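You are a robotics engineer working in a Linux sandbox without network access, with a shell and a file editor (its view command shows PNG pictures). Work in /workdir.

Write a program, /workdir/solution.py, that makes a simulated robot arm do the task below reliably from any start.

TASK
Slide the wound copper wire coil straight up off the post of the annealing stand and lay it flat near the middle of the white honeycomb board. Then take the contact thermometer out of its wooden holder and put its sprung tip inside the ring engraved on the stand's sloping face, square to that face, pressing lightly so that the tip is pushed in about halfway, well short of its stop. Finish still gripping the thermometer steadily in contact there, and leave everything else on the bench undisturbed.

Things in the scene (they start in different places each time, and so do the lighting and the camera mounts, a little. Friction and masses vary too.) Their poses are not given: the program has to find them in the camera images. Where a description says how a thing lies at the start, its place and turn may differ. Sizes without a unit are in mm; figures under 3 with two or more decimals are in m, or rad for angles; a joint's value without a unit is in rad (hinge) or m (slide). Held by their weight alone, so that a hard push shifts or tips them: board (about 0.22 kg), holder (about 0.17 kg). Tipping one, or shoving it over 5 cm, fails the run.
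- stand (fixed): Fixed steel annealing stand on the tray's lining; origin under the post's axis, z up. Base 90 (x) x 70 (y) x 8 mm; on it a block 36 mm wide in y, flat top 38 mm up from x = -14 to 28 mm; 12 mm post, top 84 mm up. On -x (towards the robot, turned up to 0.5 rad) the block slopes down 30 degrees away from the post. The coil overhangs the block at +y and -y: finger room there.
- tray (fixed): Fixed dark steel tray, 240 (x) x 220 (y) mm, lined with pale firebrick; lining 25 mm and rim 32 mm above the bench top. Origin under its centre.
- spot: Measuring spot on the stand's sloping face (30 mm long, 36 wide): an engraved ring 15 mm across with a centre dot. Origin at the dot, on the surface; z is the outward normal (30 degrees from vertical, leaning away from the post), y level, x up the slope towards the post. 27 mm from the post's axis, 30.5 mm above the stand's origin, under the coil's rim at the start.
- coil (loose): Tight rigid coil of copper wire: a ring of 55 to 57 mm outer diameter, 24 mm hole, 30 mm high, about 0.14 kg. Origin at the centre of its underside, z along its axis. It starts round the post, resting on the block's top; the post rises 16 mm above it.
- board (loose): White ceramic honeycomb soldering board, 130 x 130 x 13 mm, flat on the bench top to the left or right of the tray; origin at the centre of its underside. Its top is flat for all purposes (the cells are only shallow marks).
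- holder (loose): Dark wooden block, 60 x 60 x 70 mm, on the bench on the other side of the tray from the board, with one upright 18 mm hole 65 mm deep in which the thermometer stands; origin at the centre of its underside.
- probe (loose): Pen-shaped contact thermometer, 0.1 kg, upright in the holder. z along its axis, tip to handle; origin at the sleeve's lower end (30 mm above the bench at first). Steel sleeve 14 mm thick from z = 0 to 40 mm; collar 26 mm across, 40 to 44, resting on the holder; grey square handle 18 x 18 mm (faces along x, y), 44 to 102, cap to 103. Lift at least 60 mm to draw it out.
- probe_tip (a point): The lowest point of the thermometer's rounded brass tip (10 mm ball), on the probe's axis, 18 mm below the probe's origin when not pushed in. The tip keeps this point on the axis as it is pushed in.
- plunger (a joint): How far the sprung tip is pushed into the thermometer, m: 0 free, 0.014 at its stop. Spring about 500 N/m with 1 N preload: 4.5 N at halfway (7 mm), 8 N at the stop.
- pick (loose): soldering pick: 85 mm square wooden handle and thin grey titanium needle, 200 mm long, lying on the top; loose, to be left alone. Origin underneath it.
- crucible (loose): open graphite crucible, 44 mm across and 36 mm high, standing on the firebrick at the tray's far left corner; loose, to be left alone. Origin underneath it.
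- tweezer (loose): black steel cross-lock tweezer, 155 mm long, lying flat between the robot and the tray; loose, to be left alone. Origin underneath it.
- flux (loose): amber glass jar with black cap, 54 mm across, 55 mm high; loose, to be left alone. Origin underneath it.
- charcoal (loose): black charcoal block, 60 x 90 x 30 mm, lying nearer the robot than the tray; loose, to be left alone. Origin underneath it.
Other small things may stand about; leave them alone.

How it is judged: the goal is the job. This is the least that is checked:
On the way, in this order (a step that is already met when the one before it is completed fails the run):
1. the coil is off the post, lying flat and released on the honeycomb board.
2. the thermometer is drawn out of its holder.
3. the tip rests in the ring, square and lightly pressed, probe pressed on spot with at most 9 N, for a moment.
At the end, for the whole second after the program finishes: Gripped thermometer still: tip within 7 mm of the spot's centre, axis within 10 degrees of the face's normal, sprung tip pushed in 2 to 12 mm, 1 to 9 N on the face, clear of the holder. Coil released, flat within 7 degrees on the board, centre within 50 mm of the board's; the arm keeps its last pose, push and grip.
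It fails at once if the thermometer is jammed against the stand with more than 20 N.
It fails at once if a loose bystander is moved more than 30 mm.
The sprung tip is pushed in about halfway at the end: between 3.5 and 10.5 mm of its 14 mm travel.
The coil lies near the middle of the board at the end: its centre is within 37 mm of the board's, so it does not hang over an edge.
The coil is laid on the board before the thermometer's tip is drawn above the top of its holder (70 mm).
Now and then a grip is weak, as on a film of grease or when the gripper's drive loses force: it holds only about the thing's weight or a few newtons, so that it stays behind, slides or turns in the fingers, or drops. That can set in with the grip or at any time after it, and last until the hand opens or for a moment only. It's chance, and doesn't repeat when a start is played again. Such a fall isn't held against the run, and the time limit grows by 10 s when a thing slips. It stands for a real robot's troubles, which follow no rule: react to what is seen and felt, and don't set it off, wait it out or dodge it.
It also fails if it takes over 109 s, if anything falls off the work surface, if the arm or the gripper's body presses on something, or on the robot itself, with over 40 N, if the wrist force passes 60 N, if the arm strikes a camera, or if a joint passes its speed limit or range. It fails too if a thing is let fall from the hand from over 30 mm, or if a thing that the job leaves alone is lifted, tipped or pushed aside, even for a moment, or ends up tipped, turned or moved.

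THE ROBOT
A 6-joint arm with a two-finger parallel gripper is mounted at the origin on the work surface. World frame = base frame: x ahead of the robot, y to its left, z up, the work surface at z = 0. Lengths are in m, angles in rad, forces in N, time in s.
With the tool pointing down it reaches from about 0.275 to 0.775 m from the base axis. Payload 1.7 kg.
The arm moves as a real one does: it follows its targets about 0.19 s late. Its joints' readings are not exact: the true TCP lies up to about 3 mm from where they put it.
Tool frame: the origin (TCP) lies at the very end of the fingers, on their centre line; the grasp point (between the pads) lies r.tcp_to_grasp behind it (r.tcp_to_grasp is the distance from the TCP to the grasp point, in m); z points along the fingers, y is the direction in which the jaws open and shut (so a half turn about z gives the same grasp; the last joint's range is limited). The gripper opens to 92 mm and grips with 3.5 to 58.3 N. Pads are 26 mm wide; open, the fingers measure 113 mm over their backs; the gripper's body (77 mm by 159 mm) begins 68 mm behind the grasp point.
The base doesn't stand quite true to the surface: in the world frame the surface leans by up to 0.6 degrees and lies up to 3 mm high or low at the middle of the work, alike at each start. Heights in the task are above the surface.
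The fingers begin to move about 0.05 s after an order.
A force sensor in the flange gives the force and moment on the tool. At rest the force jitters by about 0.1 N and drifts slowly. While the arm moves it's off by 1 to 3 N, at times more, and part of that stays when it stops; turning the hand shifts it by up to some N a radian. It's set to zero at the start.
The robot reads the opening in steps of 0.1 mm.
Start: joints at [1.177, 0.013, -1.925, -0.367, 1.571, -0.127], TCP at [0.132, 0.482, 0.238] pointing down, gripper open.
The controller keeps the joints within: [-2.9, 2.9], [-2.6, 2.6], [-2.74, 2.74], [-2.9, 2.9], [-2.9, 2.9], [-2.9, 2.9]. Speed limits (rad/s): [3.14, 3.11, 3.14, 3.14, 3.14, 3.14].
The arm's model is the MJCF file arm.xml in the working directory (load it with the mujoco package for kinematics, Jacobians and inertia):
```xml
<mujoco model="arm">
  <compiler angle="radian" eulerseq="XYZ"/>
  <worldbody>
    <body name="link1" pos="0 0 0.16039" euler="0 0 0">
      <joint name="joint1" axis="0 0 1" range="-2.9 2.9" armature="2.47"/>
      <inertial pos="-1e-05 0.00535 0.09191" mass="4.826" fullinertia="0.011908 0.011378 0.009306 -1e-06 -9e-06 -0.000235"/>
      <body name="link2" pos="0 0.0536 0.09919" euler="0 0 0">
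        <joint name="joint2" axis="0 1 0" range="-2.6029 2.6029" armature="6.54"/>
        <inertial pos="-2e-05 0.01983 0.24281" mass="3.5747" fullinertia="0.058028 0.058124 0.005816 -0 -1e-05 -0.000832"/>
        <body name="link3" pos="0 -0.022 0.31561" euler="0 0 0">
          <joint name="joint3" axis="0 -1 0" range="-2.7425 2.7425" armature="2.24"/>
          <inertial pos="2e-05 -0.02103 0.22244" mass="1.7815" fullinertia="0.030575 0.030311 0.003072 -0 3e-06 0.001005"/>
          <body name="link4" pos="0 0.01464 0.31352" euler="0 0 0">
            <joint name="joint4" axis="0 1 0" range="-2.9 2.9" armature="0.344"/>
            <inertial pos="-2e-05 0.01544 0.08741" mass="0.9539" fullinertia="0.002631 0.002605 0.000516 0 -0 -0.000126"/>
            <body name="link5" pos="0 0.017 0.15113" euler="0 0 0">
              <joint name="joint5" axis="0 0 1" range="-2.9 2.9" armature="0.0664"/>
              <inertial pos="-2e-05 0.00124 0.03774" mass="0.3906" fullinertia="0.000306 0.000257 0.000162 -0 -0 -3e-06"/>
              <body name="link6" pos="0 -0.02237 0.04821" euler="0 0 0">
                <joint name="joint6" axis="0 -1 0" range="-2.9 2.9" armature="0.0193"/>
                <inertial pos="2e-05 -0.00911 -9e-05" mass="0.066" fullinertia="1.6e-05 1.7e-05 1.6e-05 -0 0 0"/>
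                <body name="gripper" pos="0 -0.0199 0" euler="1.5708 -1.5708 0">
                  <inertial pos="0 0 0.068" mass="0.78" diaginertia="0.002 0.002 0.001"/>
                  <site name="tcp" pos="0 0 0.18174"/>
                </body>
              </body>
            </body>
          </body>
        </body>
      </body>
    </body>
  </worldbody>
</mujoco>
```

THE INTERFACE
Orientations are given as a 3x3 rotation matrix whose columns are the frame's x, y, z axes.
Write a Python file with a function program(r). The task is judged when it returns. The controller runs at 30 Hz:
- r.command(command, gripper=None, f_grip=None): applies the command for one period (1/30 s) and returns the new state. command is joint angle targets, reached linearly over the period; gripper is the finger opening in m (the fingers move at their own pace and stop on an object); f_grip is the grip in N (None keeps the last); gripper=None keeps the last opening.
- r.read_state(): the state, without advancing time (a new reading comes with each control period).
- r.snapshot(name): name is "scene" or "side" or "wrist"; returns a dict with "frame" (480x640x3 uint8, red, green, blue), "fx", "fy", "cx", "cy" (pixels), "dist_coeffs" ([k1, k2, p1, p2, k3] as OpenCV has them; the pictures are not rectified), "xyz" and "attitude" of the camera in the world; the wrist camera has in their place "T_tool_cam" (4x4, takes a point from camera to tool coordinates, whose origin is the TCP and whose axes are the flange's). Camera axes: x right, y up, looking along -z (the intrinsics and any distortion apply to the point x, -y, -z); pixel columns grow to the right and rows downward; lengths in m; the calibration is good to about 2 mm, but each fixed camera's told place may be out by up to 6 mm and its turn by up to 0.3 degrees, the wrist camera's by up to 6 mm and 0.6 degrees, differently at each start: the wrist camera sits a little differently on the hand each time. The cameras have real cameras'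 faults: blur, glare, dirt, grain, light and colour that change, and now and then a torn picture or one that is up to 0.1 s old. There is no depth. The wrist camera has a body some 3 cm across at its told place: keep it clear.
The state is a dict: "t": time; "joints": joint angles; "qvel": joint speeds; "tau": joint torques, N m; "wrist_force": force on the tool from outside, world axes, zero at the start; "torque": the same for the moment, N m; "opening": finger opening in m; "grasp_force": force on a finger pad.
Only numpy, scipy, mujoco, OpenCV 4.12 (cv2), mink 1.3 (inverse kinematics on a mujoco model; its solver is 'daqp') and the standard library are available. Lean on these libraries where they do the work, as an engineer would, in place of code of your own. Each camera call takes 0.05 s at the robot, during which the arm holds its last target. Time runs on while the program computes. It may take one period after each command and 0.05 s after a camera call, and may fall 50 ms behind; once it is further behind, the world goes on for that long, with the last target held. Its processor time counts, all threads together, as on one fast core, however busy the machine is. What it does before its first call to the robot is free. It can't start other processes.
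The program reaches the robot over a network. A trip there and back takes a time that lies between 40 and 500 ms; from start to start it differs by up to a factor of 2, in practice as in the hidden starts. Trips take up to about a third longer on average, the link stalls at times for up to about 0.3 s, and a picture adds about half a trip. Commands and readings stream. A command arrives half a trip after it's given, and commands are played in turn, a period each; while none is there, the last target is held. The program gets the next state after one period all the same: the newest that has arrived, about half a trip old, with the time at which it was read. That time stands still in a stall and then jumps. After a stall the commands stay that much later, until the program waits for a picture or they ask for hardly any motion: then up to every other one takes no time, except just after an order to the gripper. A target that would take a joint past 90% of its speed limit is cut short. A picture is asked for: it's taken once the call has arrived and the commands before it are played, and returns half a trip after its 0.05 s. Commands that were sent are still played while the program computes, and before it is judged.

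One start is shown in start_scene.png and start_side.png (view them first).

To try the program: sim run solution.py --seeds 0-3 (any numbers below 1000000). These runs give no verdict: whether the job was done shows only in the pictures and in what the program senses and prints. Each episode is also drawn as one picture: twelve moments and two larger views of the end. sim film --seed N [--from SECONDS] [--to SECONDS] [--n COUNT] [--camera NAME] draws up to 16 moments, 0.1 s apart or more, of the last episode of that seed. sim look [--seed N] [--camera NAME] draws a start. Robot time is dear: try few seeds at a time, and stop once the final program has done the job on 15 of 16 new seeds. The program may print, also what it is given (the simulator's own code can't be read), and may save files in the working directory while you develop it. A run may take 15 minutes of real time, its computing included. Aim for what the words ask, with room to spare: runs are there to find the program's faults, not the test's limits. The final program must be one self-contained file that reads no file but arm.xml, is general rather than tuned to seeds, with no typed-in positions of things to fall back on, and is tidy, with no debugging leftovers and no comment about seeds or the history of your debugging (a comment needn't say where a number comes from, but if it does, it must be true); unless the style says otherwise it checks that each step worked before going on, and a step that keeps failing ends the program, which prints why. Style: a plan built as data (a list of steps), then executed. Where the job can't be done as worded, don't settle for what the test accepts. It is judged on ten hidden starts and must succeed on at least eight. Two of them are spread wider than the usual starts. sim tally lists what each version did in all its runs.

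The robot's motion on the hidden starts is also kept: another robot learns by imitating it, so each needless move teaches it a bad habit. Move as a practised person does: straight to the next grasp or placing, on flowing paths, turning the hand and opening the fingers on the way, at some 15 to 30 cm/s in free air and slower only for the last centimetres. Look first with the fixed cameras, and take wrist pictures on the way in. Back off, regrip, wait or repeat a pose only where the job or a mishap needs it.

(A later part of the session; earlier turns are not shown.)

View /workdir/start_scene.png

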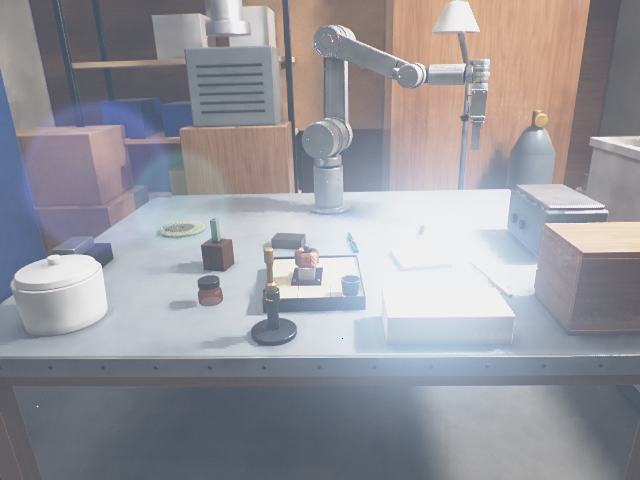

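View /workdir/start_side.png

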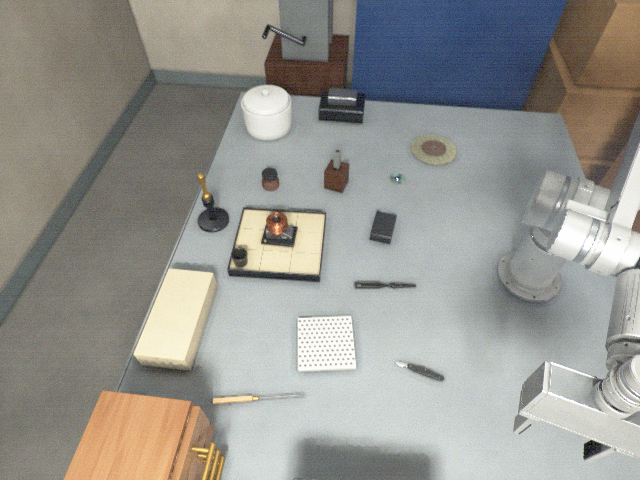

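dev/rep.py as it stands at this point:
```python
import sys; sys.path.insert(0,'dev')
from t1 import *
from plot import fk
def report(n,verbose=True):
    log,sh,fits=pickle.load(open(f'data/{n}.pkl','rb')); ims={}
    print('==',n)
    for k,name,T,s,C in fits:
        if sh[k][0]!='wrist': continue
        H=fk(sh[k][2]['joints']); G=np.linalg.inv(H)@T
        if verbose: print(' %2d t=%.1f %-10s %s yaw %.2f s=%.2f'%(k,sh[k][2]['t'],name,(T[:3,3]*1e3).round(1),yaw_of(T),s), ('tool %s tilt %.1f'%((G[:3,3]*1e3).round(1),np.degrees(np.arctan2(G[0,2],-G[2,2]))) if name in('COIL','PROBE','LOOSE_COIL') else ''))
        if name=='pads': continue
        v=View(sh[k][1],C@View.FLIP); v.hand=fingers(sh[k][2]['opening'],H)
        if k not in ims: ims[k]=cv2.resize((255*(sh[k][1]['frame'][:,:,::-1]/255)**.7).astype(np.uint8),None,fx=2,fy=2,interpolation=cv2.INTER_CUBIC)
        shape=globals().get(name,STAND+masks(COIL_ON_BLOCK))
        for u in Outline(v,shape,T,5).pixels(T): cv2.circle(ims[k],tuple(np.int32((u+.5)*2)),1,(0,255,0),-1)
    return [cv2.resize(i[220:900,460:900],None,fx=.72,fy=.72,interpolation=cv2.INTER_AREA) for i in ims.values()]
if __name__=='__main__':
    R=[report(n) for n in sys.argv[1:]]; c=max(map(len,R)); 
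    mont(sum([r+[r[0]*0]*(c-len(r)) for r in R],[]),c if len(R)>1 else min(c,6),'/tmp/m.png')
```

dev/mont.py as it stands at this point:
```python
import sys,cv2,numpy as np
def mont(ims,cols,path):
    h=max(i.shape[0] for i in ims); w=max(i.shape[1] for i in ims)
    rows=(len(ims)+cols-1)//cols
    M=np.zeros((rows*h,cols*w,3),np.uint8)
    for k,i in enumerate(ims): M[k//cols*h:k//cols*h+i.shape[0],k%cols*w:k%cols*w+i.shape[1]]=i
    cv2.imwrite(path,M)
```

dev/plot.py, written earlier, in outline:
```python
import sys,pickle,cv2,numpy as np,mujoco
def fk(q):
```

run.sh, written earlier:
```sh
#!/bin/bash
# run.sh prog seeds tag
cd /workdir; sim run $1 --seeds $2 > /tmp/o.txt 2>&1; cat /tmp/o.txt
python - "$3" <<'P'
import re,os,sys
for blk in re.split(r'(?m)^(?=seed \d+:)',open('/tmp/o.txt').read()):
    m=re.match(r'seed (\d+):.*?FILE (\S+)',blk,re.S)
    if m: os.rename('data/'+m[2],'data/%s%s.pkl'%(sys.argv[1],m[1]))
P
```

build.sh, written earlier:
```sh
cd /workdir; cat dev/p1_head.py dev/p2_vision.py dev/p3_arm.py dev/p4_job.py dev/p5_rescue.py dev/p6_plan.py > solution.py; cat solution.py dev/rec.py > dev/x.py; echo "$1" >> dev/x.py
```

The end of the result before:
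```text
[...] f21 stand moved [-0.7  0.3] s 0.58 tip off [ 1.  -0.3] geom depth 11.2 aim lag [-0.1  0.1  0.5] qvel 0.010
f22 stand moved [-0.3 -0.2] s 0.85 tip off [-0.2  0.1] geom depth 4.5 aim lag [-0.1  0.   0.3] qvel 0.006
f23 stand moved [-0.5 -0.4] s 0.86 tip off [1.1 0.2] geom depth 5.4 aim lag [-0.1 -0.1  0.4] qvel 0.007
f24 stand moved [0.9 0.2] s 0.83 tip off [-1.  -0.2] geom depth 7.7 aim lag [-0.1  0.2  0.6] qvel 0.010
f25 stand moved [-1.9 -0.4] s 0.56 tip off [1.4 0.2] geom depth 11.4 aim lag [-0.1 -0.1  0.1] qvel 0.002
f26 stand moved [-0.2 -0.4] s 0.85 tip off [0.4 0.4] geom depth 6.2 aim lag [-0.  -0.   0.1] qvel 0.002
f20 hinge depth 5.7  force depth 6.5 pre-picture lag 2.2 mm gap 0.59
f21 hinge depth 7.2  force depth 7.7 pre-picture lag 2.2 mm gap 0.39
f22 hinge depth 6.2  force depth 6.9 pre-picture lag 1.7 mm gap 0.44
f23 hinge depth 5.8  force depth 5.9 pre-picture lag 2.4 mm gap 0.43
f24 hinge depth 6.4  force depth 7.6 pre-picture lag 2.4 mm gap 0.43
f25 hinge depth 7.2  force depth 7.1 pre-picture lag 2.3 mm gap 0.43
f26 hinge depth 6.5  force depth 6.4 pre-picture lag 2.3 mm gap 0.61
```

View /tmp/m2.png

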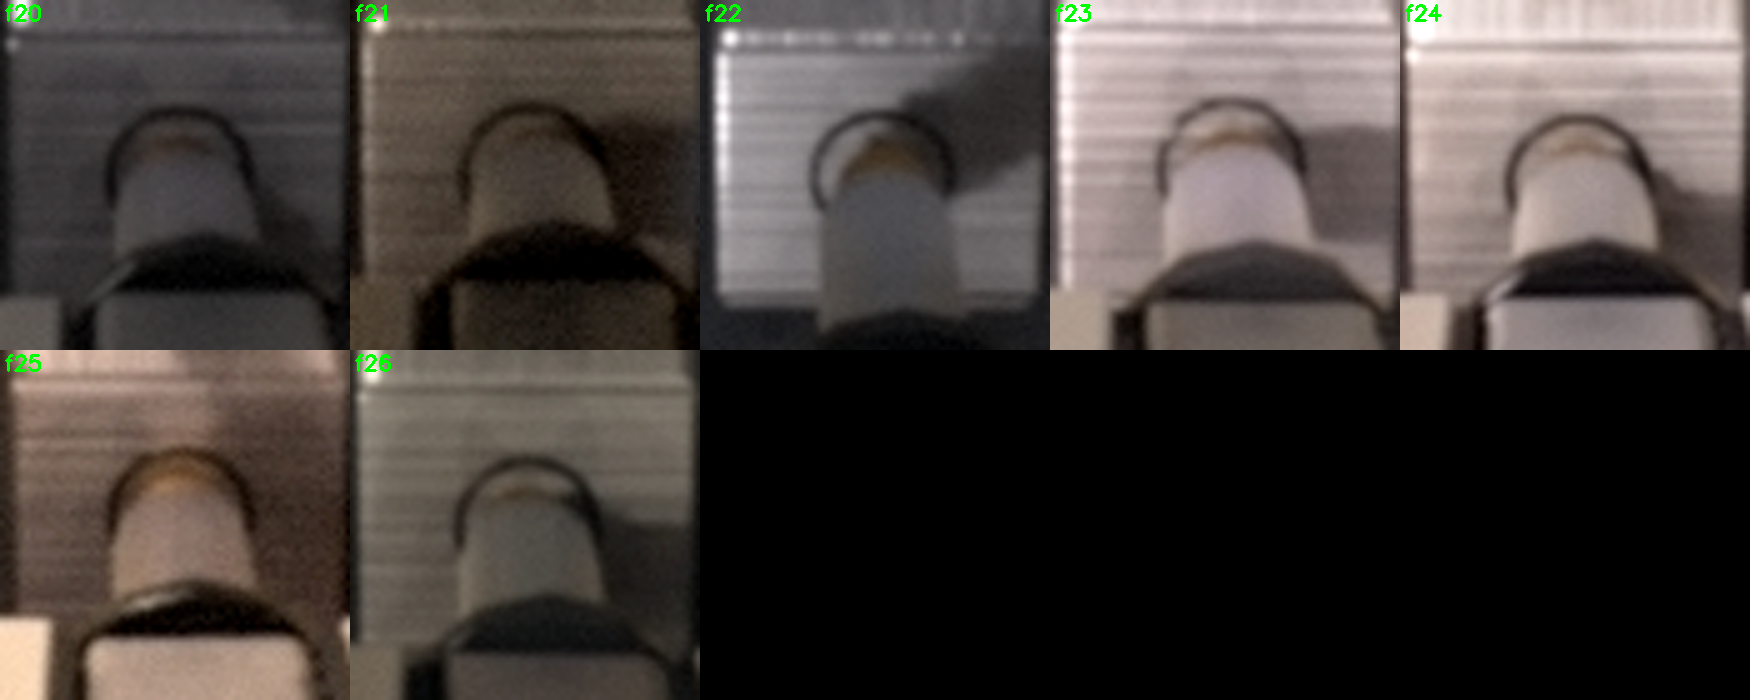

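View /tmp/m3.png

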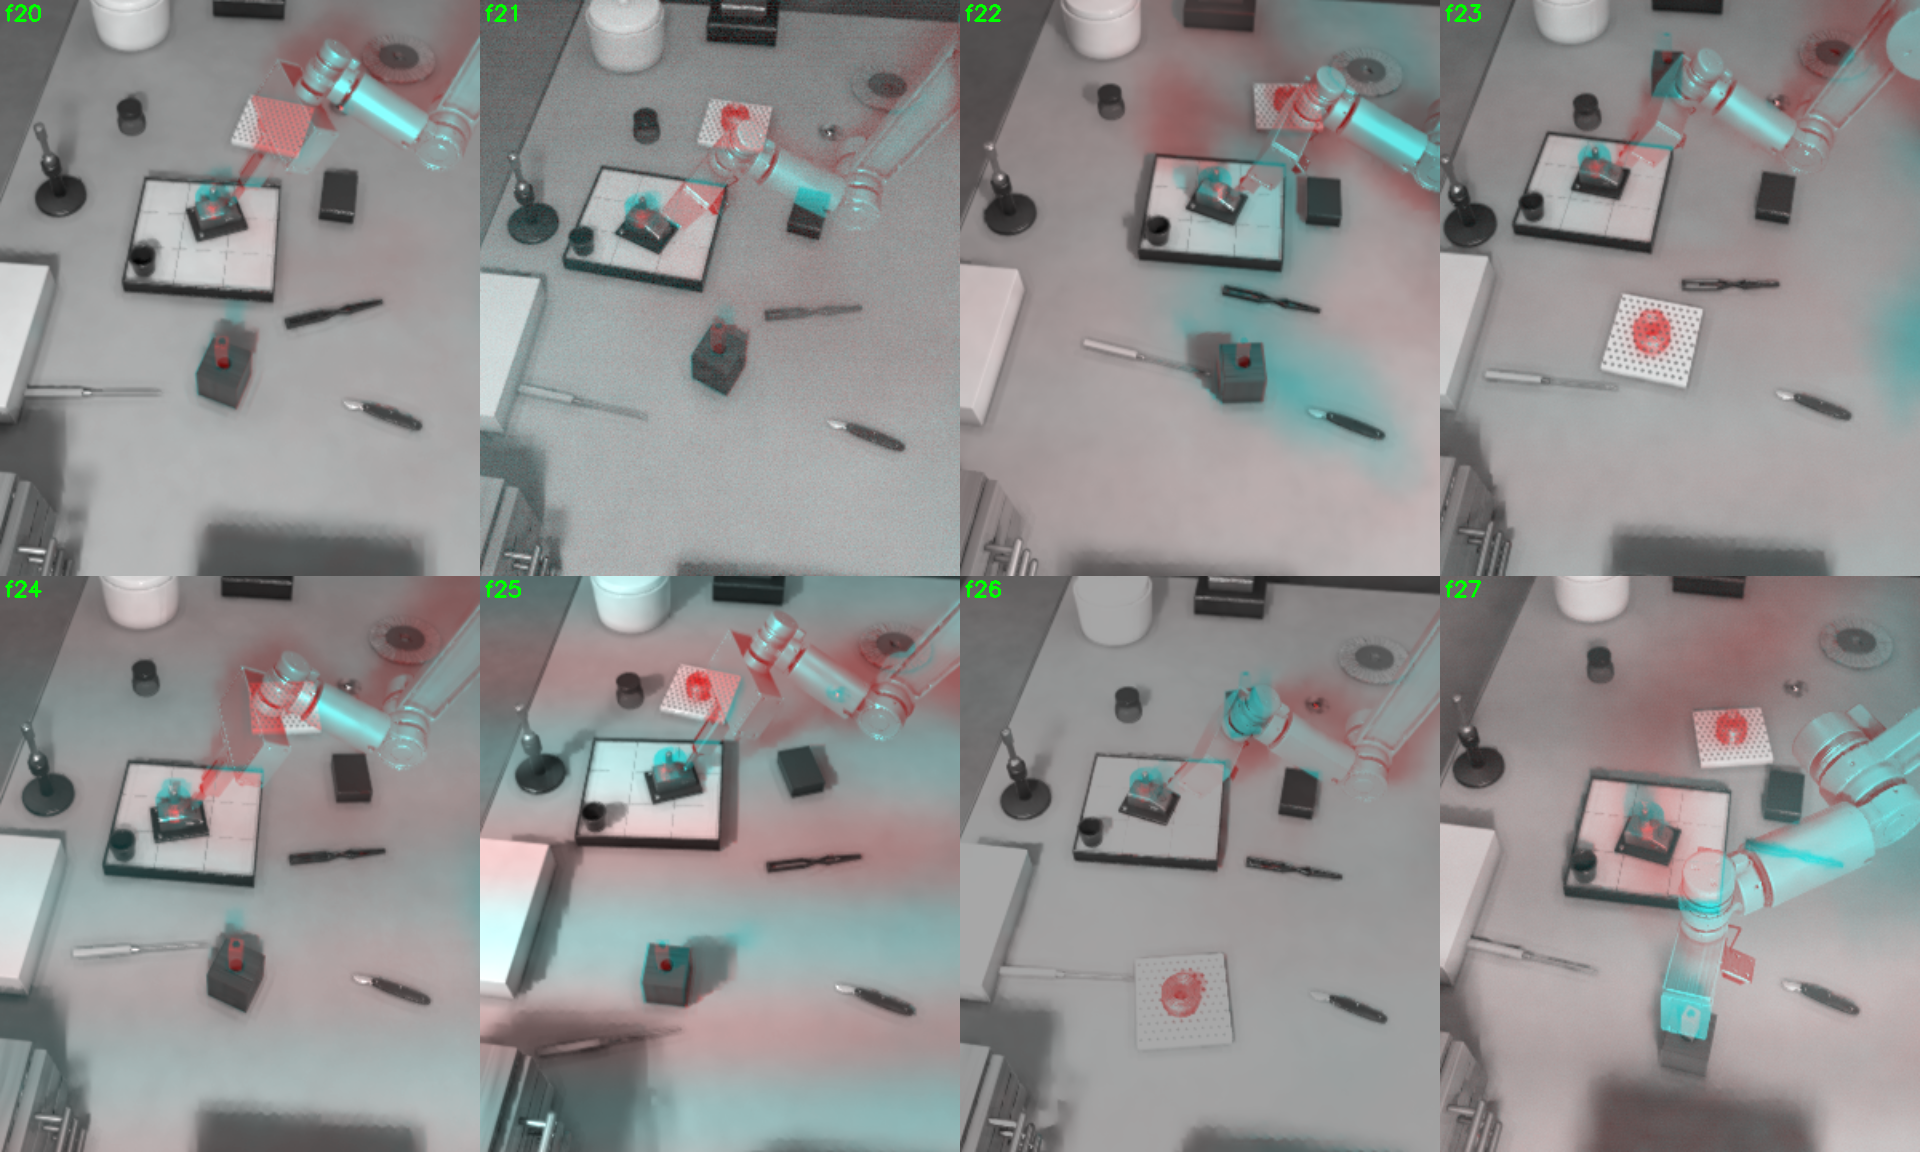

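```bash
cd /workdir; python dev/rep.py f27 | grep -v LYING | head -14; python - <<'E'
import sys,pickle; sys.path.insert(0,'dev')
from mont import *
from plot import fk
log,sh,fits=pickle.load(open('data/f27.pkl','rb'))
print([(f[1],f[2][:3,3].round(3),round(f[3],2)) for f in fits[:4]])
mont([sh[k][1]['frame'][:,:,::-1] for k in(0,6)]+[cv2.resize(cv2.imread('/tmp/m.png')[:490,3*317:5*317],(640,480))],3,'/tmp/m.png')
for n in('f20','f24','f25','f26','d14'):
    log,sh,fits=pickle.load(open(f'data/{n}.pkl','rb')); F=np.array([l[3]['wrist_force'][2] for l in log]); i=F.argmax()
    print(n,'%.1f N t=%.1f op=%.0f z=%.0f'%(F[i],log[i][3]['t'],log[i][3]['opening']*1e3,fk(log[i][3]['joints'])[2,3]*1e3),[(f[1],np.round(f[2][:3,3]*1e3,1).tolist(),round(f[3],2)) for f in fits if f[1] in('HOLDER','PROBE_HEAD')])
E
```

View /tmp/m.png

```text
== f27
  2 t=1.9 pads       [1.4 4.2 2.7] yaw 0.00 s=0.94 
  3 t=5.5 stand      [570.1  87.3  25. ] yaw -0.14 s=0.72 
  3 t=5.5 COIL       [571.2  85.1  78. ] yaw -0.14 s=0.77 tool [ 5.8  4.2 87.1] tilt 0.0
  4 t=11.1 COIL       [ 448.6 -168.8   46.2] yaw -0.15 s=0.85 tool [-1.5  0.6 -5.6] tilt 0.0
  4 t=11.1 BOARD      [ 457.2 -176.6    0.8] yaw 0.25 s=0.97 
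  5 t=13.7 COIL       [ 459.7 -177.    30.6] yaw 0.25 s=0.95 tool [ 0.7  0.5 -6.5] tilt 0.0
  6 t=18.0 HOLDER     [451.6 396.2   1. ] yaw -0.07 s=0.44 
  6 t=18.0 PROBE_HEAD [447.9 400.1  31. ] yaw -0.80 s=0.35 
  7 t=18.7 HOLDER     [451.2 395.5  -0.7] yaw -0.09 s=0.38 
  7 t=18.7 PROBE_HEAD [448.2 398.   29.3] yaw -0.04 s=0.30 
  7 t=18.7 TRAY       [558.4  83.3   0. ] yaw 0.02 s=0.82 
 12 t=32.3 HOLDER     [451.  395.5  -1.1] yaw -0.10 s=0.36 
 12 t=32.3 PROBE_HEAD [451.6 398.   28.9] yaw -0.04 s=0.28 
[('STAND_WITH_COIL', array([0.566, 0.09 , 0.025]), 0.95), ('HOLDER_FROM_AFAR', array([0.46 , 0.397, 0.   ]), 0.77), ('BOARD_FROM_AFAR', array([ 0.451, -0.168,  0.   ]), 0.9), ('pads', array([0.001, 0.004, 0.003]), 0.94)]
f20 18.2 N t=12.5 op=55 z=23 [('HOLDER', [513.4, 270.9, -3.3], 0.6), ('PROBE_HEAD', [514.1, 270.8, 26.7], 0.67)]
f24 14.7 N t=13.8 op=54 z=23 [('HOLDER', [508.9, 313.5, -4.1], 0.85), ('PROBE_HEAD', [509.2, 313.6, 25.9], 0.69)]
f25 7.4 N t=12.6 op=55 z=23 [('HOLDER', [586.2, 309.6, -2.6], 0.84), ('PROBE_HEAD', [586.7, 310.1, 27.4], 0.81)]
f26 15.3 N t=15.1 op=54 z=19 [('HOLDER', [487.8, -257.0, 0.4], 0.65), ('PROBE_HEAD', [488.0, -256.3, 30.4], 0.75)]
d14 13.0 N t=11.8 op=54 z=23 [('HOLDER', [413.1, 346.7, 0.0], 0.75), ('HOLDER', [409.1, 348.3, -2.9], 0.76), ('PROBE_HEAD', [409.5, 348.9, 27.1], 0.84)]
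```

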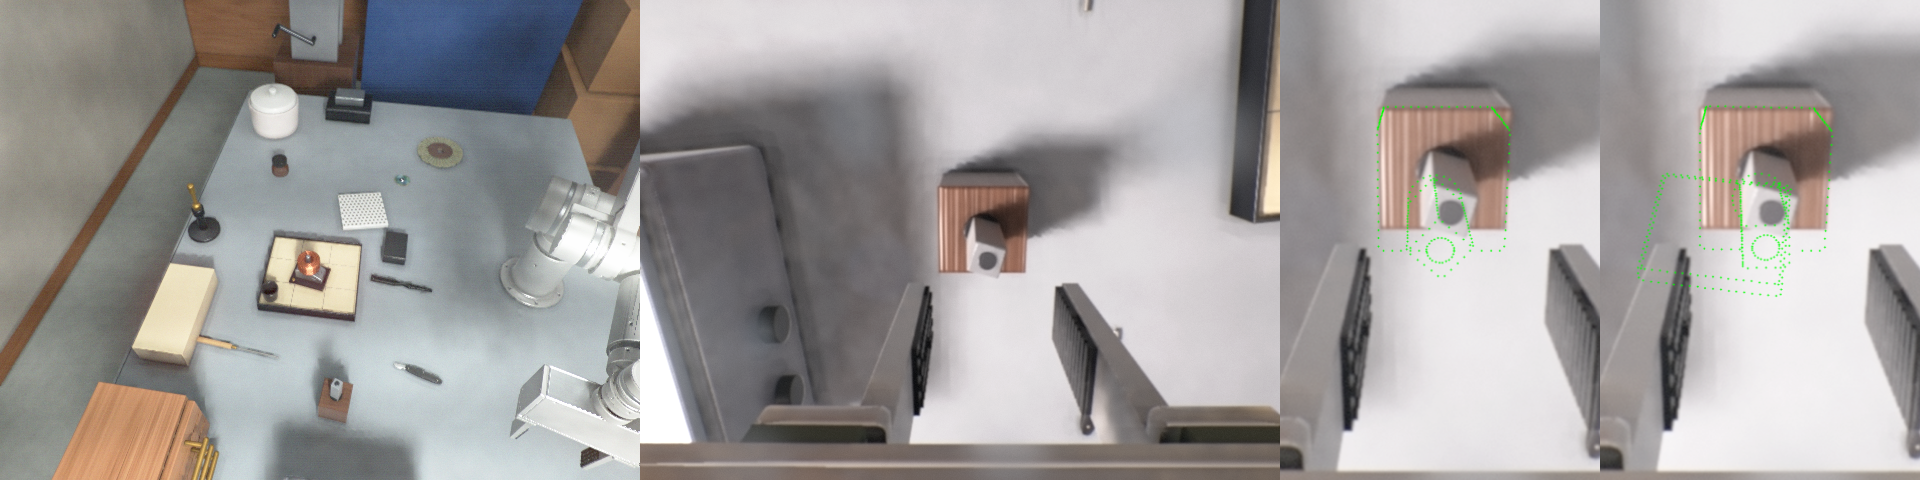

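```bash
cd /workdir && cat dev/p1_head.py dev/p2_vision.py
```

```bash
cd /workdir && cat dev/p3_arm.py dev/p6_plan.py
```

```bash
cd /workdir && cat dev/p4_job.py
```

```bash
cd /workdir && cat dev/p5_rescue.py; cat dev/rec.py dev/build.sh dev/run.sh dev/stress2.py dev/rep.py
```

```text
"""Lay the copper coil on the honeycomb board, then hold the thermometer on the stand's spot.

The fixed cameras find the things roughly; the wrist camera, its mount re-measured on the
finger pads, fixes each one on the way in by fitting its known shape to the picture's edges.
PLAN, at the end, lists the steps: each checks its own result and names where to resume.
"""
from dataclasses import dataclass

import cv2
import mink
import mujoco
import numpy as np
from scipy.ndimage import maximum_filter
from scipy.optimize import approx_fprime
from scipy.spatial.transform import Rotation

cv2.setNumThreads(1)

MM = 0.001
DT = 1 / 30
UP = np.array([0.0, 0.0, 1.0])

# Sizes of the things, each in its own frame.
TRAY_SIZE, LINING_Z, RIM_Z = np.array([240, 220]) * MM, 25 * MM, 32 * MM
BLOCK_TOP, POST_TOP = 38 * MM, 84 * MM
COIL_RADIUS, COIL_HOLE, COIL_HEIGHT = 27.5 * MM, 12 * MM, 30 * MM
BOARD_SIDE, BOARD_TOP = 130 * MM, 13 * MM
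HOLDER_SIDE, HOLDER_TOP = 60 * MM, 70 * MM
PROBE_Z, HANDLE_SIDE, COLLAR_TOP, PROBE_TOP = 30 * MM, 18 * MM, 44 * MM, 102 * MM
TIP_Z, BALL_RADIUS = -18 * MM, 5 * MM
SLOPE = np.radians(30)
SPRING, PRELOAD, HALFWAY_FORCE = 500.0, 1.0, 4.5


# ---------------------------------------------------------------- poses

def pose(xyz=(0, 0, 0), rotvec=(0, 0, 0)):
    T = np.eye(4)
    T[:3, :3] = cv2.Rodrigues(np.array(rotvec, float))[0]
    T[:3, 3] = xyz
    return T


def upright(xyz, yaw=0.0):
    return pose(xyz, (0, 0, yaw))


def hand_down(xyz, yaw):
    """Tool pose with the fingers pointing down and the camera's side (tool x) towards yaw."""
    return upright(xyz, yaw) @ pose(rotvec=(np.pi, 0, 0))


def apply(T, points):
    return np.asarray(points) @ T[:3, :3].T + T[:3, 3]


def shifted(T, offset):
    return pose(offset) @ T


def yaw_of(T):
    return np.arctan2(T[1, 0], T[0, 0])


def bearing(xyz):
    return np.arctan2(xyz[1], xyz[0])


def nearest_turn(yaw, wanted, period):
    return wanted + (yaw - wanted + period / 2) % period - period / 2


def unit(v):
    return v / (np.linalg.norm(v, axis=-1, keepdims=True) + 1e-12)


def at_height(T, z):
    return shifted(T, (0, 0, z - T[2, 3]))


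def apart(a, b):
    """The distance between two poses, seen from above."""
    return np.linalg.norm(a[:2, 3] - b[:2, 3])


def distances(points, places):
    """How far each of an array of points is from the nearest of some places, seen from above."""
    return np.linalg.norm(points[..., None, :2] - np.array(places)[:, :2], axis=-1).min(-1)


def angle_between(a, b):
    return np.arccos(np.clip(a @ b, -1, 1))


def pitched(angle):
    return pose(rotvec=(0, angle, 0))


SPOT_ON_STAND = pose((-27 * MM, 0, 30.5 * MM)) @ pitched(-SLOPE)


# ---------------------------------------------------------------- shapes

class Prism:
    """A convex solid: a counter-clockwise outline swept from z0 to z1, then placed by `at`."""

    def __init__(self, outline, z0, z1, at=np.eye(4), smooth=False):
        outline = np.asarray(outline, float)
        n = len(outline)
        low, high = (apply(at, np.c_[outline, np.full(n, z)]) for z in (z0, z1))
        axis = at[:3, 2]
        sides = unit(np.cross(np.roll(low, -1, 0) - low, axis))
        self.normals = np.vstack([sides, -axis, axis])
        self.offsets = np.sum(self.normals * np.vstack([low, low[0], high[0]]), axis=1)
        i = np.arange(n)
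        self.starts = np.vstack([low, high, low])
        self.ends = np.vstack([np.roll(low, -1, 0), np.roll(high, -1, 0), high])
        self.faces = np.c_[np.r_[i, i, i], np.r_[np.full(n, n), np.full(n, n + 1), (i - 1) % n]]
        self.sharp = np.r_[np.ones(2 * n, bool), np.full(n, not smooth)]
        self.centre = (low.mean(0) + high.mean(0)) / 2

    def edges(self, eye, spacing, creases):
        """Points, tangents and a point inside, for the outline (or creases) seen from eye."""
        front = (self.normals @ eye > self.offsets)[self.faces].sum(1)
        keep = (front == 2) & self.sharp if creases else front == 1
        a, b = self.starts[keep], self.ends[keep]
        count = np.maximum(1, np.round(np.linalg.norm(b - a, axis=1) / spacing)).astype(int)
        k = np.repeat(np.arange(len(a)), count)
        share = (np.arange(len(k)) - (np.cumsum(count) - count)[k] + 0.5) / count[k]
        points = a[k] + share[:, None] * (b - a)[k]
        return points, unit(b - a)[k], np.broadcast_to(self.centre, points.shape)

    def contains(self, points, margin):
        return np.all(points @ self.normals.T < self.offsets + margin, axis=-1)

    def hides(self, eye, points, margin=0.0):
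        rate = (eye - points) @ self.normals.T
        with np.errstate(divide="ignore", invalid="ignore"):
            t = (self.offsets + margin - points @ self.normals.T) / rate
        enter = np.where(rate < 0, t, 0).max(1)
        leave = np.where(rate >= 0, t, 1).min(1)
        return np.maximum(enter, 1e-3) < leave


def box(x, y, z0, z1, at=np.eye(4)):
    return Prism(np.array([[1, 1], [-1, 1], [-1, -1], [1, -1]]) * [x / 2, y / 2], z0, z1, at)


def cylinder(radius, z0, z1, at=np.eye(4), sides=32):
    a = np.arange(sides) * 2 * np.pi / sides
    return Prism(radius * np.c_[np.cos(a), np.sin(a)], z0, z1, at, smooth=True)


@dataclass
class Part:
    """A solid and how its edges show in one channel of a picture.

    sign is +1 if the channel is higher inside the outline, -1 if lower, 0 if either may be.
    A part without a channel only hides the others.
    """
    solid: Prism
    channel: str = None
    sign: int = 0
    creases: bool = False


def disc(radius, z, at=np.eye(4)):
    return cylinder(radius, z - 0.05 * MM, z, at, sides=24)


def masks(*solids):
    return [Part(solid) for solid in solids]


def pads(opening):
    """The dark finger pads as the wrist camera sees them, in the tool frame."""
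    return [Part(box(23.8 * MM, 2.4 * MM, -52.5 * MM, -4.2 * MM,
                     pose((0, side * (opening / 2 + 1.2 * MM), 0))), "grey", -1) for side in (-1, 1)]


def fingers(opening, tcp):
    return [box(26 * MM, 11 * MM, -90 * MM, -3 * MM, tcp @ pose((0, side * (opening / 2 + 6.5 * MM), 0)))
            for side in (-1, 1)]


BASE = box(89 * MM, 69 * MM, 0, 8 * MM, pose((-3.3 * MM, 0, 0)))
BLOCK = Prism(np.array([[-40, 8], [28, 8], [28, 38], [-14, 38], [-40, 23]]) * MM,
              -18 * MM, 18 * MM, pose(rotvec=(np.pi / 2, 0, 0)))
POST = cylinder(6 * MM, BLOCK_TOP, POST_TOP, sides=16)
COIL_ON_BLOCK = cylinder(COIL_RADIUS, BLOCK_TOP, BLOCK_TOP + COIL_HEIGHT)
BOARD_FACE = box(BOARD_SIDE, BOARD_SIDE, BOARD_TOP - 0.1 * MM, BOARD_TOP)
HOLDER_BLOCK = box(HOLDER_SIDE, HOLDER_SIDE, 0, HOLDER_TOP)
HANDLE = box(17.5 * MM, 17.5 * MM, COLLAR_TOP, PROBE_TOP)
STANDING_HANDLE = box(HANDLE_SIDE, HANDLE_SIDE, PROBE_Z + COLLAR_TOP, PROBE_Z + PROBE_TOP)
COLLAR = cylinder(12.4 * MM, 40 * MM, COLLAR_TOP, sides=24)
SLEEVE = cylinder(7 * MM, 0, 40 * MM, sides=16)
BALL = cylinder(4.5 * MM, TIP_Z + 1.5 * MM, -8 * MM, sides=16)
CAP = disc(5.1 * MM, PROBE_TOP + 1 * MM)

STAND = [Part(BASE, "light", -1), Part(BASE, "yellow", -1)] + masks(BLOCK, POST)
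STAND_WITH_COIL = [Part(BASE, "light", -1), Part(COIL_ON_BLOCK, "red", 1)] + masks(BLOCK, POST)
RING = [Part(disc(8.0 * MM, 0), "grey", -1), Part(disc(6.5 * MM, 0), "grey", 1)]
# The coil's frame is at its middle here, as either face may be the lower one.
COIL = [Part(cylinder(COIL_RADIUS, -COIL_HEIGHT / 2, COIL_HEIGHT / 2), "red", 1)]
# From further off its colour spreads over the background, so that it looks a little larger.
LOOSE_COIL = [Part(cylinder(28.4 * MM, -15.4 * MM, 15.4 * MM), "red", 1),
              Part(disc(COIL_HOLE, -15.6 * MM), "grey"), Part(disc(COIL_HOLE, 15.6 * MM), "grey")]
TRAY = [Part(box(*TRAY_SIZE, 0, RIM_Z), "light", -1),
        Part(box(*(TRAY_SIZE - 10 * MM), RIM_Z, RIM_Z + 0.1 * MM), "light", 1)]
BOARD_FROM_AFAR = [Part(BOARD_FACE, "filled", 1)]
BOARD = [Part(BOARD_FACE, "grey", 1)]
EMPTY_HOLDER = [Part(HOLDER_BLOCK, "light", -1), Part(HOLDER_BLOCK, "red", 1)]
HOLDER = EMPTY_HOLDER + masks(STANDING_HANDLE)
HOLDER_FROM_AFAR = EMPTY_HOLDER + [Part(STANDING_HANDLE, "light")]
PROBE_HEAD = [Part(HANDLE, "grey"), Part(HANDLE, "grey", creases=True), Part(CAP, "grey", -1),
              Part(COLLAR, "grey", -1)]
PROBE = PROBE_HEAD + [Part(SLEEVE, "grey"), Part(BALL, "red", 1)]
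LYING_PROBE = [Part(HANDLE, "light"), Part(COLLAR, "light", -1), Part(SLEEVE, "light"),
               Part(BALL, "yellow", 1)]


# ---------------------------------------------------------------- pictures

class View:
    """One picture with its camera's pose (OpenCV's axes) and the channels edges are found in."""

    FLIP = np.diag([1.0, -1.0, -1.0, 1.0])

    def __init__(self, shot, T=None):
        if T is None:
            T = pose(shot["xyz"])
            T[:3, :3] = shot["attitude"]
        self.T = T @ self.FLIP
        self.focal = np.array([shot["fx"], shot["fy"]])
        self.centre = np.array([shot["cx"], shot["cy"]])
        self.distortion = np.array(shot["dist_coeffs"], float)
        frame = cv2.GaussianBlur(np.asarray(shot["frame"], np.float32), (0, 0), 0.8)
        r, g, b = cv2.split(cv2.log(frame + 12))
        light = (r + g + b) / 3
        grey = cv2.cvtColor(frame, cv2.COLOR_RGB2GRAY)
        self.channels = {"grey": grey / (grey.mean() + 1), "light": light,
                         "red": cv2.GaussianBlur(r - g, (0, 0), 0.8),
                         "yellow": cv2.GaussianBlur(g - b, (0, 0), 0.8),
                         "filled": cv2.morphologyEx(light, cv2.MORPH_CLOSE, np.ones((5, 5)))}
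        self.slopes = {}
        self.hand = []

    def project(self, points):
        c = (points - self.T[:3, 3]) @ self.T[:3, :3]
        xy = c[..., :2] / np.maximum(c[..., 2:], 1e-3)
        k1, k2, _, _, k3 = self.distortion
        r2 = np.minimum(np.sum(xy * xy, axis=-1, keepdims=True), 1.2)
        return xy * (1 + r2 * (k1 + r2 * (k2 + r2 * k3))) * self.focal + self.centre

    def point_at(self, uv, z):
        """The point at height z that is seen at a pixel."""
        K = np.array([[self.focal[0], 0, self.centre[0]], [0, self.focal[1], self.centre[1]], [0, 0, 1]])
        xy = cv2.undistortPoints(np.array([[uv]], float), K, self.distortion)[0, 0]
        ray = self.T[:3, :3] @ np.r_[xy, 1.0]
        return self.T[:3, 3] + ray * (z - self.T[2, 3]) / ray[2]

    def pixel_size(self, point):
        return np.linalg.norm(point - self.T[:3, 3]) / self.focal[0]

    def slope(self, channel):
        """The channel's gradient, and the size of gradient that grain alone makes."""
        if channel not in self.slopes:
            image = self.channels[channel]
            g = cv2.merge([cv2.Sobel(image, cv2.CV_32F, *d, scale=1 / 8) for d in ((1, 0), (0, 1))])
            self.slopes[channel] = g, 2 * np.median(np.abs(g[::8, ::8])) + 0.003
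        return self.slopes[channel]


def sample(image, uv):
    return cv2.remap(image, np.asarray(uv, np.float32), None, cv2.INTER_LINEAR,
                     borderMode=cv2.BORDER_CONSTANT)


class Outline:
    """The edges of a shape at pose T that a view can see, as points in the shape's frame."""

    def __init__(self, view, shape, T, pixels=3.0):
        self.view = view
        eye = apply(np.linalg.inv(T), view.T[:3, 3])
        spacing = pixels * view.pixel_size(T[:3, 3])
        solids = list(dict.fromkeys(part.solid for part in shape))
        self.groups, points, normals = [], [], []
        for part in (part for part in shape if part.channel):
            p, tangent, inside = part.solid.edges(eye, spacing, part.creases)
            uv = view.project(apply(T, p))
            along = unit(view.project(apply(T, p + 0.1 * MM * tangent)) - uv)
            inward = along[:, ::-1] * [1, -1]
            inward *= np.sign(np.sum(inward * (view.project(apply(T, inside)) - uv), 1))[:, None]
            seen = np.all((uv > 2) & (uv < [637, 477]), axis=1)
            for solid in solids:
                if solid is not part.solid:
                    seen &= ~solid.hides(eye, p, -0.1 * MM)
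            for solid in view.hand:
                seen &= ~solid.hides(view.T[:3, 3], apply(T, p), 1.5 * MM)
            first = sum(map(len, points))
            if seen.any():
                self.groups.append((part, slice(first, first + seen.sum())))
            points.append(p[seen])
            normals.append(inward[seen])
        self.points, self.normals = np.vstack(points), np.vstack(normals)

    def pixels(self, T):
        return self.view.project(apply(T, self.points))

    def response(self, uv):
        """At pixels uv[point, trial]: the edge's strength in units of grain, and its fit, -1..1."""
        strength, fit = np.zeros((2,) + uv.shape[:2], np.float32)
        for part, rows in self.groups:
            slope, grain = self.view.slope(part.channel)
            g = sample(slope, uv[rows]) / np.float32(grain)
            n = self.normals[rows].astype(np.float32)
            across = g[..., 0] * n[:, :1] + g[..., 1] * n[:, 1:]
            cosine = across / np.sqrt(g[..., 0] ** 2 + g[..., 1] ** 2 + 4)
            strength[rows] = across * part.sign if part.sign else np.abs(across)
            fit[rows] = cosine ** 3 * part.sign if part.sign else np.abs(cosine) ** 3
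        return strength, fit

    def score(self, T):
        if len(self.points) < 8:
            return 0.0
        return float(self.response(self.pixels(T)[:, None])[1].mean())

    def snap(self, T, reach):
        """The picture's edge near each point: (pixels, weights)."""
        steps = np.arange(-reach, reach + 0.1, 0.5)
        uv = self.pixels(T)
        strength, fit = self.response(uv[:, None] + steps[:, None] * self.normals[:, None])
        merit = strength * np.abs(fit) * np.exp(-0.5 * (steps / reach) ** 2)
        rows, best = np.arange(len(uv)), merit[:, 1:-1].argmax(1) + 1
        before, peak, after = (strength[rows, best + k] for k in (-1, 0, 1))
        vertex = np.clip((after - before) / np.maximum(4 * peak - 2 * before - 2 * after, 1e-6), -1, 1)
        found = uv + (steps[best] + 0.5 * vertex)[:, None] * self.normals
        return found, np.clip(fit[rows, best], 0, 1)


def matches(view, shape, guesses, moves, pixels=6.0):
    """Each guess slid by whichever of the moves (world axes) fits best; the best comes first."""
    found = []
    for T in guesses:
        outline = Outline(view, shape, T, pixels)
        if len(outline.points) < 8:
            found.append((0.0, T))
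            continue
        scores = outline.response(view.project(apply(T, outline.points)[:, None] + moves))[1].mean(0)
        found.append((scores.max(), shifted(T, moves[scores.argmax()])))
    return [T for _, T in sorted(found, key=lambda match: -match[0])]


def lattice(a, b):
    return np.stack(np.meshgrid(a, b), -1).reshape(-1, 2)


def search(view, shape, guess, reach, turns=(0.0,), step=1.5):
    """The best match within `reach` of a guess in its own x-y plane, tried every `step` pixels."""
    count = max(2, round(reach / (step * view.pixel_size(guess[:3, 3]))))
    ticks = np.linspace(-reach, reach, 2 * count + 1)
    guesses = [guess @ upright((0, 0, 0), turn) for turn in turns]
    return matches(view, shape, guesses, lattice(ticks, ticks) @ guess[:3, :2].T, 4 * step)[0]


def best_fit(fits):
    return max(fits, key=lambda fit: fit[1])


def refine(view, shape, guess, spread, reaches=(4, 2.5, 2), prior=None, others=()):
    """Fit a shape's edges to a view (and to others of it); spread is the doubt in x, y, z and
    the three turns. Returns the pose and the share of the outline that the view bears out."""
    spread = np.array(spread, float)
    free = spread > 0
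    centre = guess if prior is None else prior
    gap = np.linalg.inv(centre) @ guess
    x = np.r_[gap[:3, 3], Rotation.from_matrix(gap[:3, :3]).as_rotvec()][free] / spread[free]

    def placed(x):
        move = np.zeros(6)
        move[free] = x * spread[free]
        return centre @ pose(move[:3], move[3:])

    for reach in reaches:
        outlines = [Outline(v, shape, placed(x)) for v in (view, *others)]
        if min(len(outline.points) for outline in outlines) < 8:
            return guess, 0.0
        snaps = [outline.snap(placed(x), reach) for outline in outlines]
        found, weight = map(np.concatenate, zip(*snaps))
        normals = np.vstack([outline.normals for outline in outlines])

        def misfit(x):
            pixels = np.vstack([outline.pixels(placed(x)) for outline in outlines])
            return np.sum((pixels - found) * normals, axis=1)

        miss = misfit(x)
        J = approx_fprime(x, misfit, 1e-3).reshape(len(miss), -1)
        move = np.zeros_like(x)
        for tolerance in (3.0, 1.5, 1.0, 0.7, 0.7):
            w = weight ** 2 / (1 + ((miss + J @ move) / tolerance) ** 2)
            move = -np.linalg.solve((J.T * w) @ J + np.eye(len(x)), (J.T * w) @ miss + x)
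        x = x + move
    return placed(x), outlines[0].score(placed(x))


def collar_shows(view, probe):
    """How clearly, 0..1, a lying thermometer's collar is darker than its sleeve and its handle."""
    def light(radius, first, last):
        along, across = lattice(np.linspace(first, last, 11), np.linspace(-4, 4, 5)).T
        points = np.c_[np.full(55, radius), across, along].reshape(5, 11, 3) * MM
        return sample(view.channels["light"], view.project(apply(probe, points))).mean(0)

    contrast = min(np.median(light(6, 8, 32)), np.median(light(9, 52, 80))) - light(11, 36, 48).min()
    return float(np.clip(contrast / 0.35, 0, 1))


def relative_to_bench(image):
    """A channel less its local background, which takes out the light's colour and shading."""
    small = cv2.resize(image, (80, 60), interpolation=cv2.INTER_AREA)
    low, span = small.min(), np.ptp(small) + 1e-6
    level = cv2.medianBlur(np.uint8((small - low) / span * 255), 19).astype(np.float32)
    return image - cv2.resize(level * (span / 255) + low, image.shape[::-1])


def likeness(view):
    """Maps of how much each pixel looks like copper, dark wood and honeycomb."""
    red, bright, pale = (relative_to_bench(view.channels[c]) for c in ("red", "light", "filled"))
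    pits = cv2.blur(view.channels["filled"] - view.channels["light"], (5, 5))
    pits = np.clip(pits - 1.3 * np.median(pits[::4, ::4]), 0, 0.04)
    return {"copper": cv2.blur(np.clip(red, 0, 0.5) * (bright > -0.7), (13, 13)),
            "wood": cv2.blur(np.sqrt(np.clip(red, 0, 0.3) * np.clip(-bright, 0, 0.6)), (17, 17)),
            "cells": np.sqrt(pits * np.clip(pale, 0, 0.1))}


def bench_grid(height):
    return np.stack(np.meshgrid(np.arange(0.15, 0.82, 5 * MM), np.arange(-0.6, 0.6, 5 * MM), [height]),
                    -1)[:, :, 0]


def candidates(views, images, height, allowed, patch=1):
    """Places at a height where the views' likeness maps peak together: (vote, place), best first."""
    grid = bench_grid(height)
    radius = np.hypot(grid[..., 0], grid[..., 1])
    region = allowed(grid) & (radius > 0.27) & (radius < 0.8)
    votes = [cv2.blur(sample(image, view.project(grid)), (patch, patch)) * region
             for view, image in zip(views, images)]
    votes = sum(trust * v / (v.max() + 1e-6) for trust, v in zip((1.0, 0.6), votes))
    peaks = (votes == maximum_filter(votes, 15)) & (votes > 0.3 * votes.max())
    return sorted(zip(votes[peaks] / (votes.max() + 1e-6), grid[peaks]), key=lambda c: -c[0])[:4]


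def survey(views, places, shape, level, turn_step):
    """The pose at whichever candidate place the shape's edges bear out best, and its score.

    The first view is the better placed; the second is consulted when the first leaves doubt.
    """
    def fit(view, place):
        T = search(view, shape, upright((*place[:2], level)), 30 * MM,
                   np.arange(-0.75, 0.8, turn_step), step=1.0)
        return refine(view, shape, T, (0.01, 0.01, 0, 0, 0, 0.2), reaches=(2, 1.5))

    found = [(None, 0.0)]
    for vote, place in places:
        T, score = fit(views[0], place)
        if score > 0.68:
            return T, score
        other, other_score = fit(views[1], place)
        both = 0.65 * max(score, other_score) + 0.35 * min(score, other_score)
        found.append((T if score > min(0.45, other_score) else other, both * vote ** 0.2))
    return best_fit(found)
```

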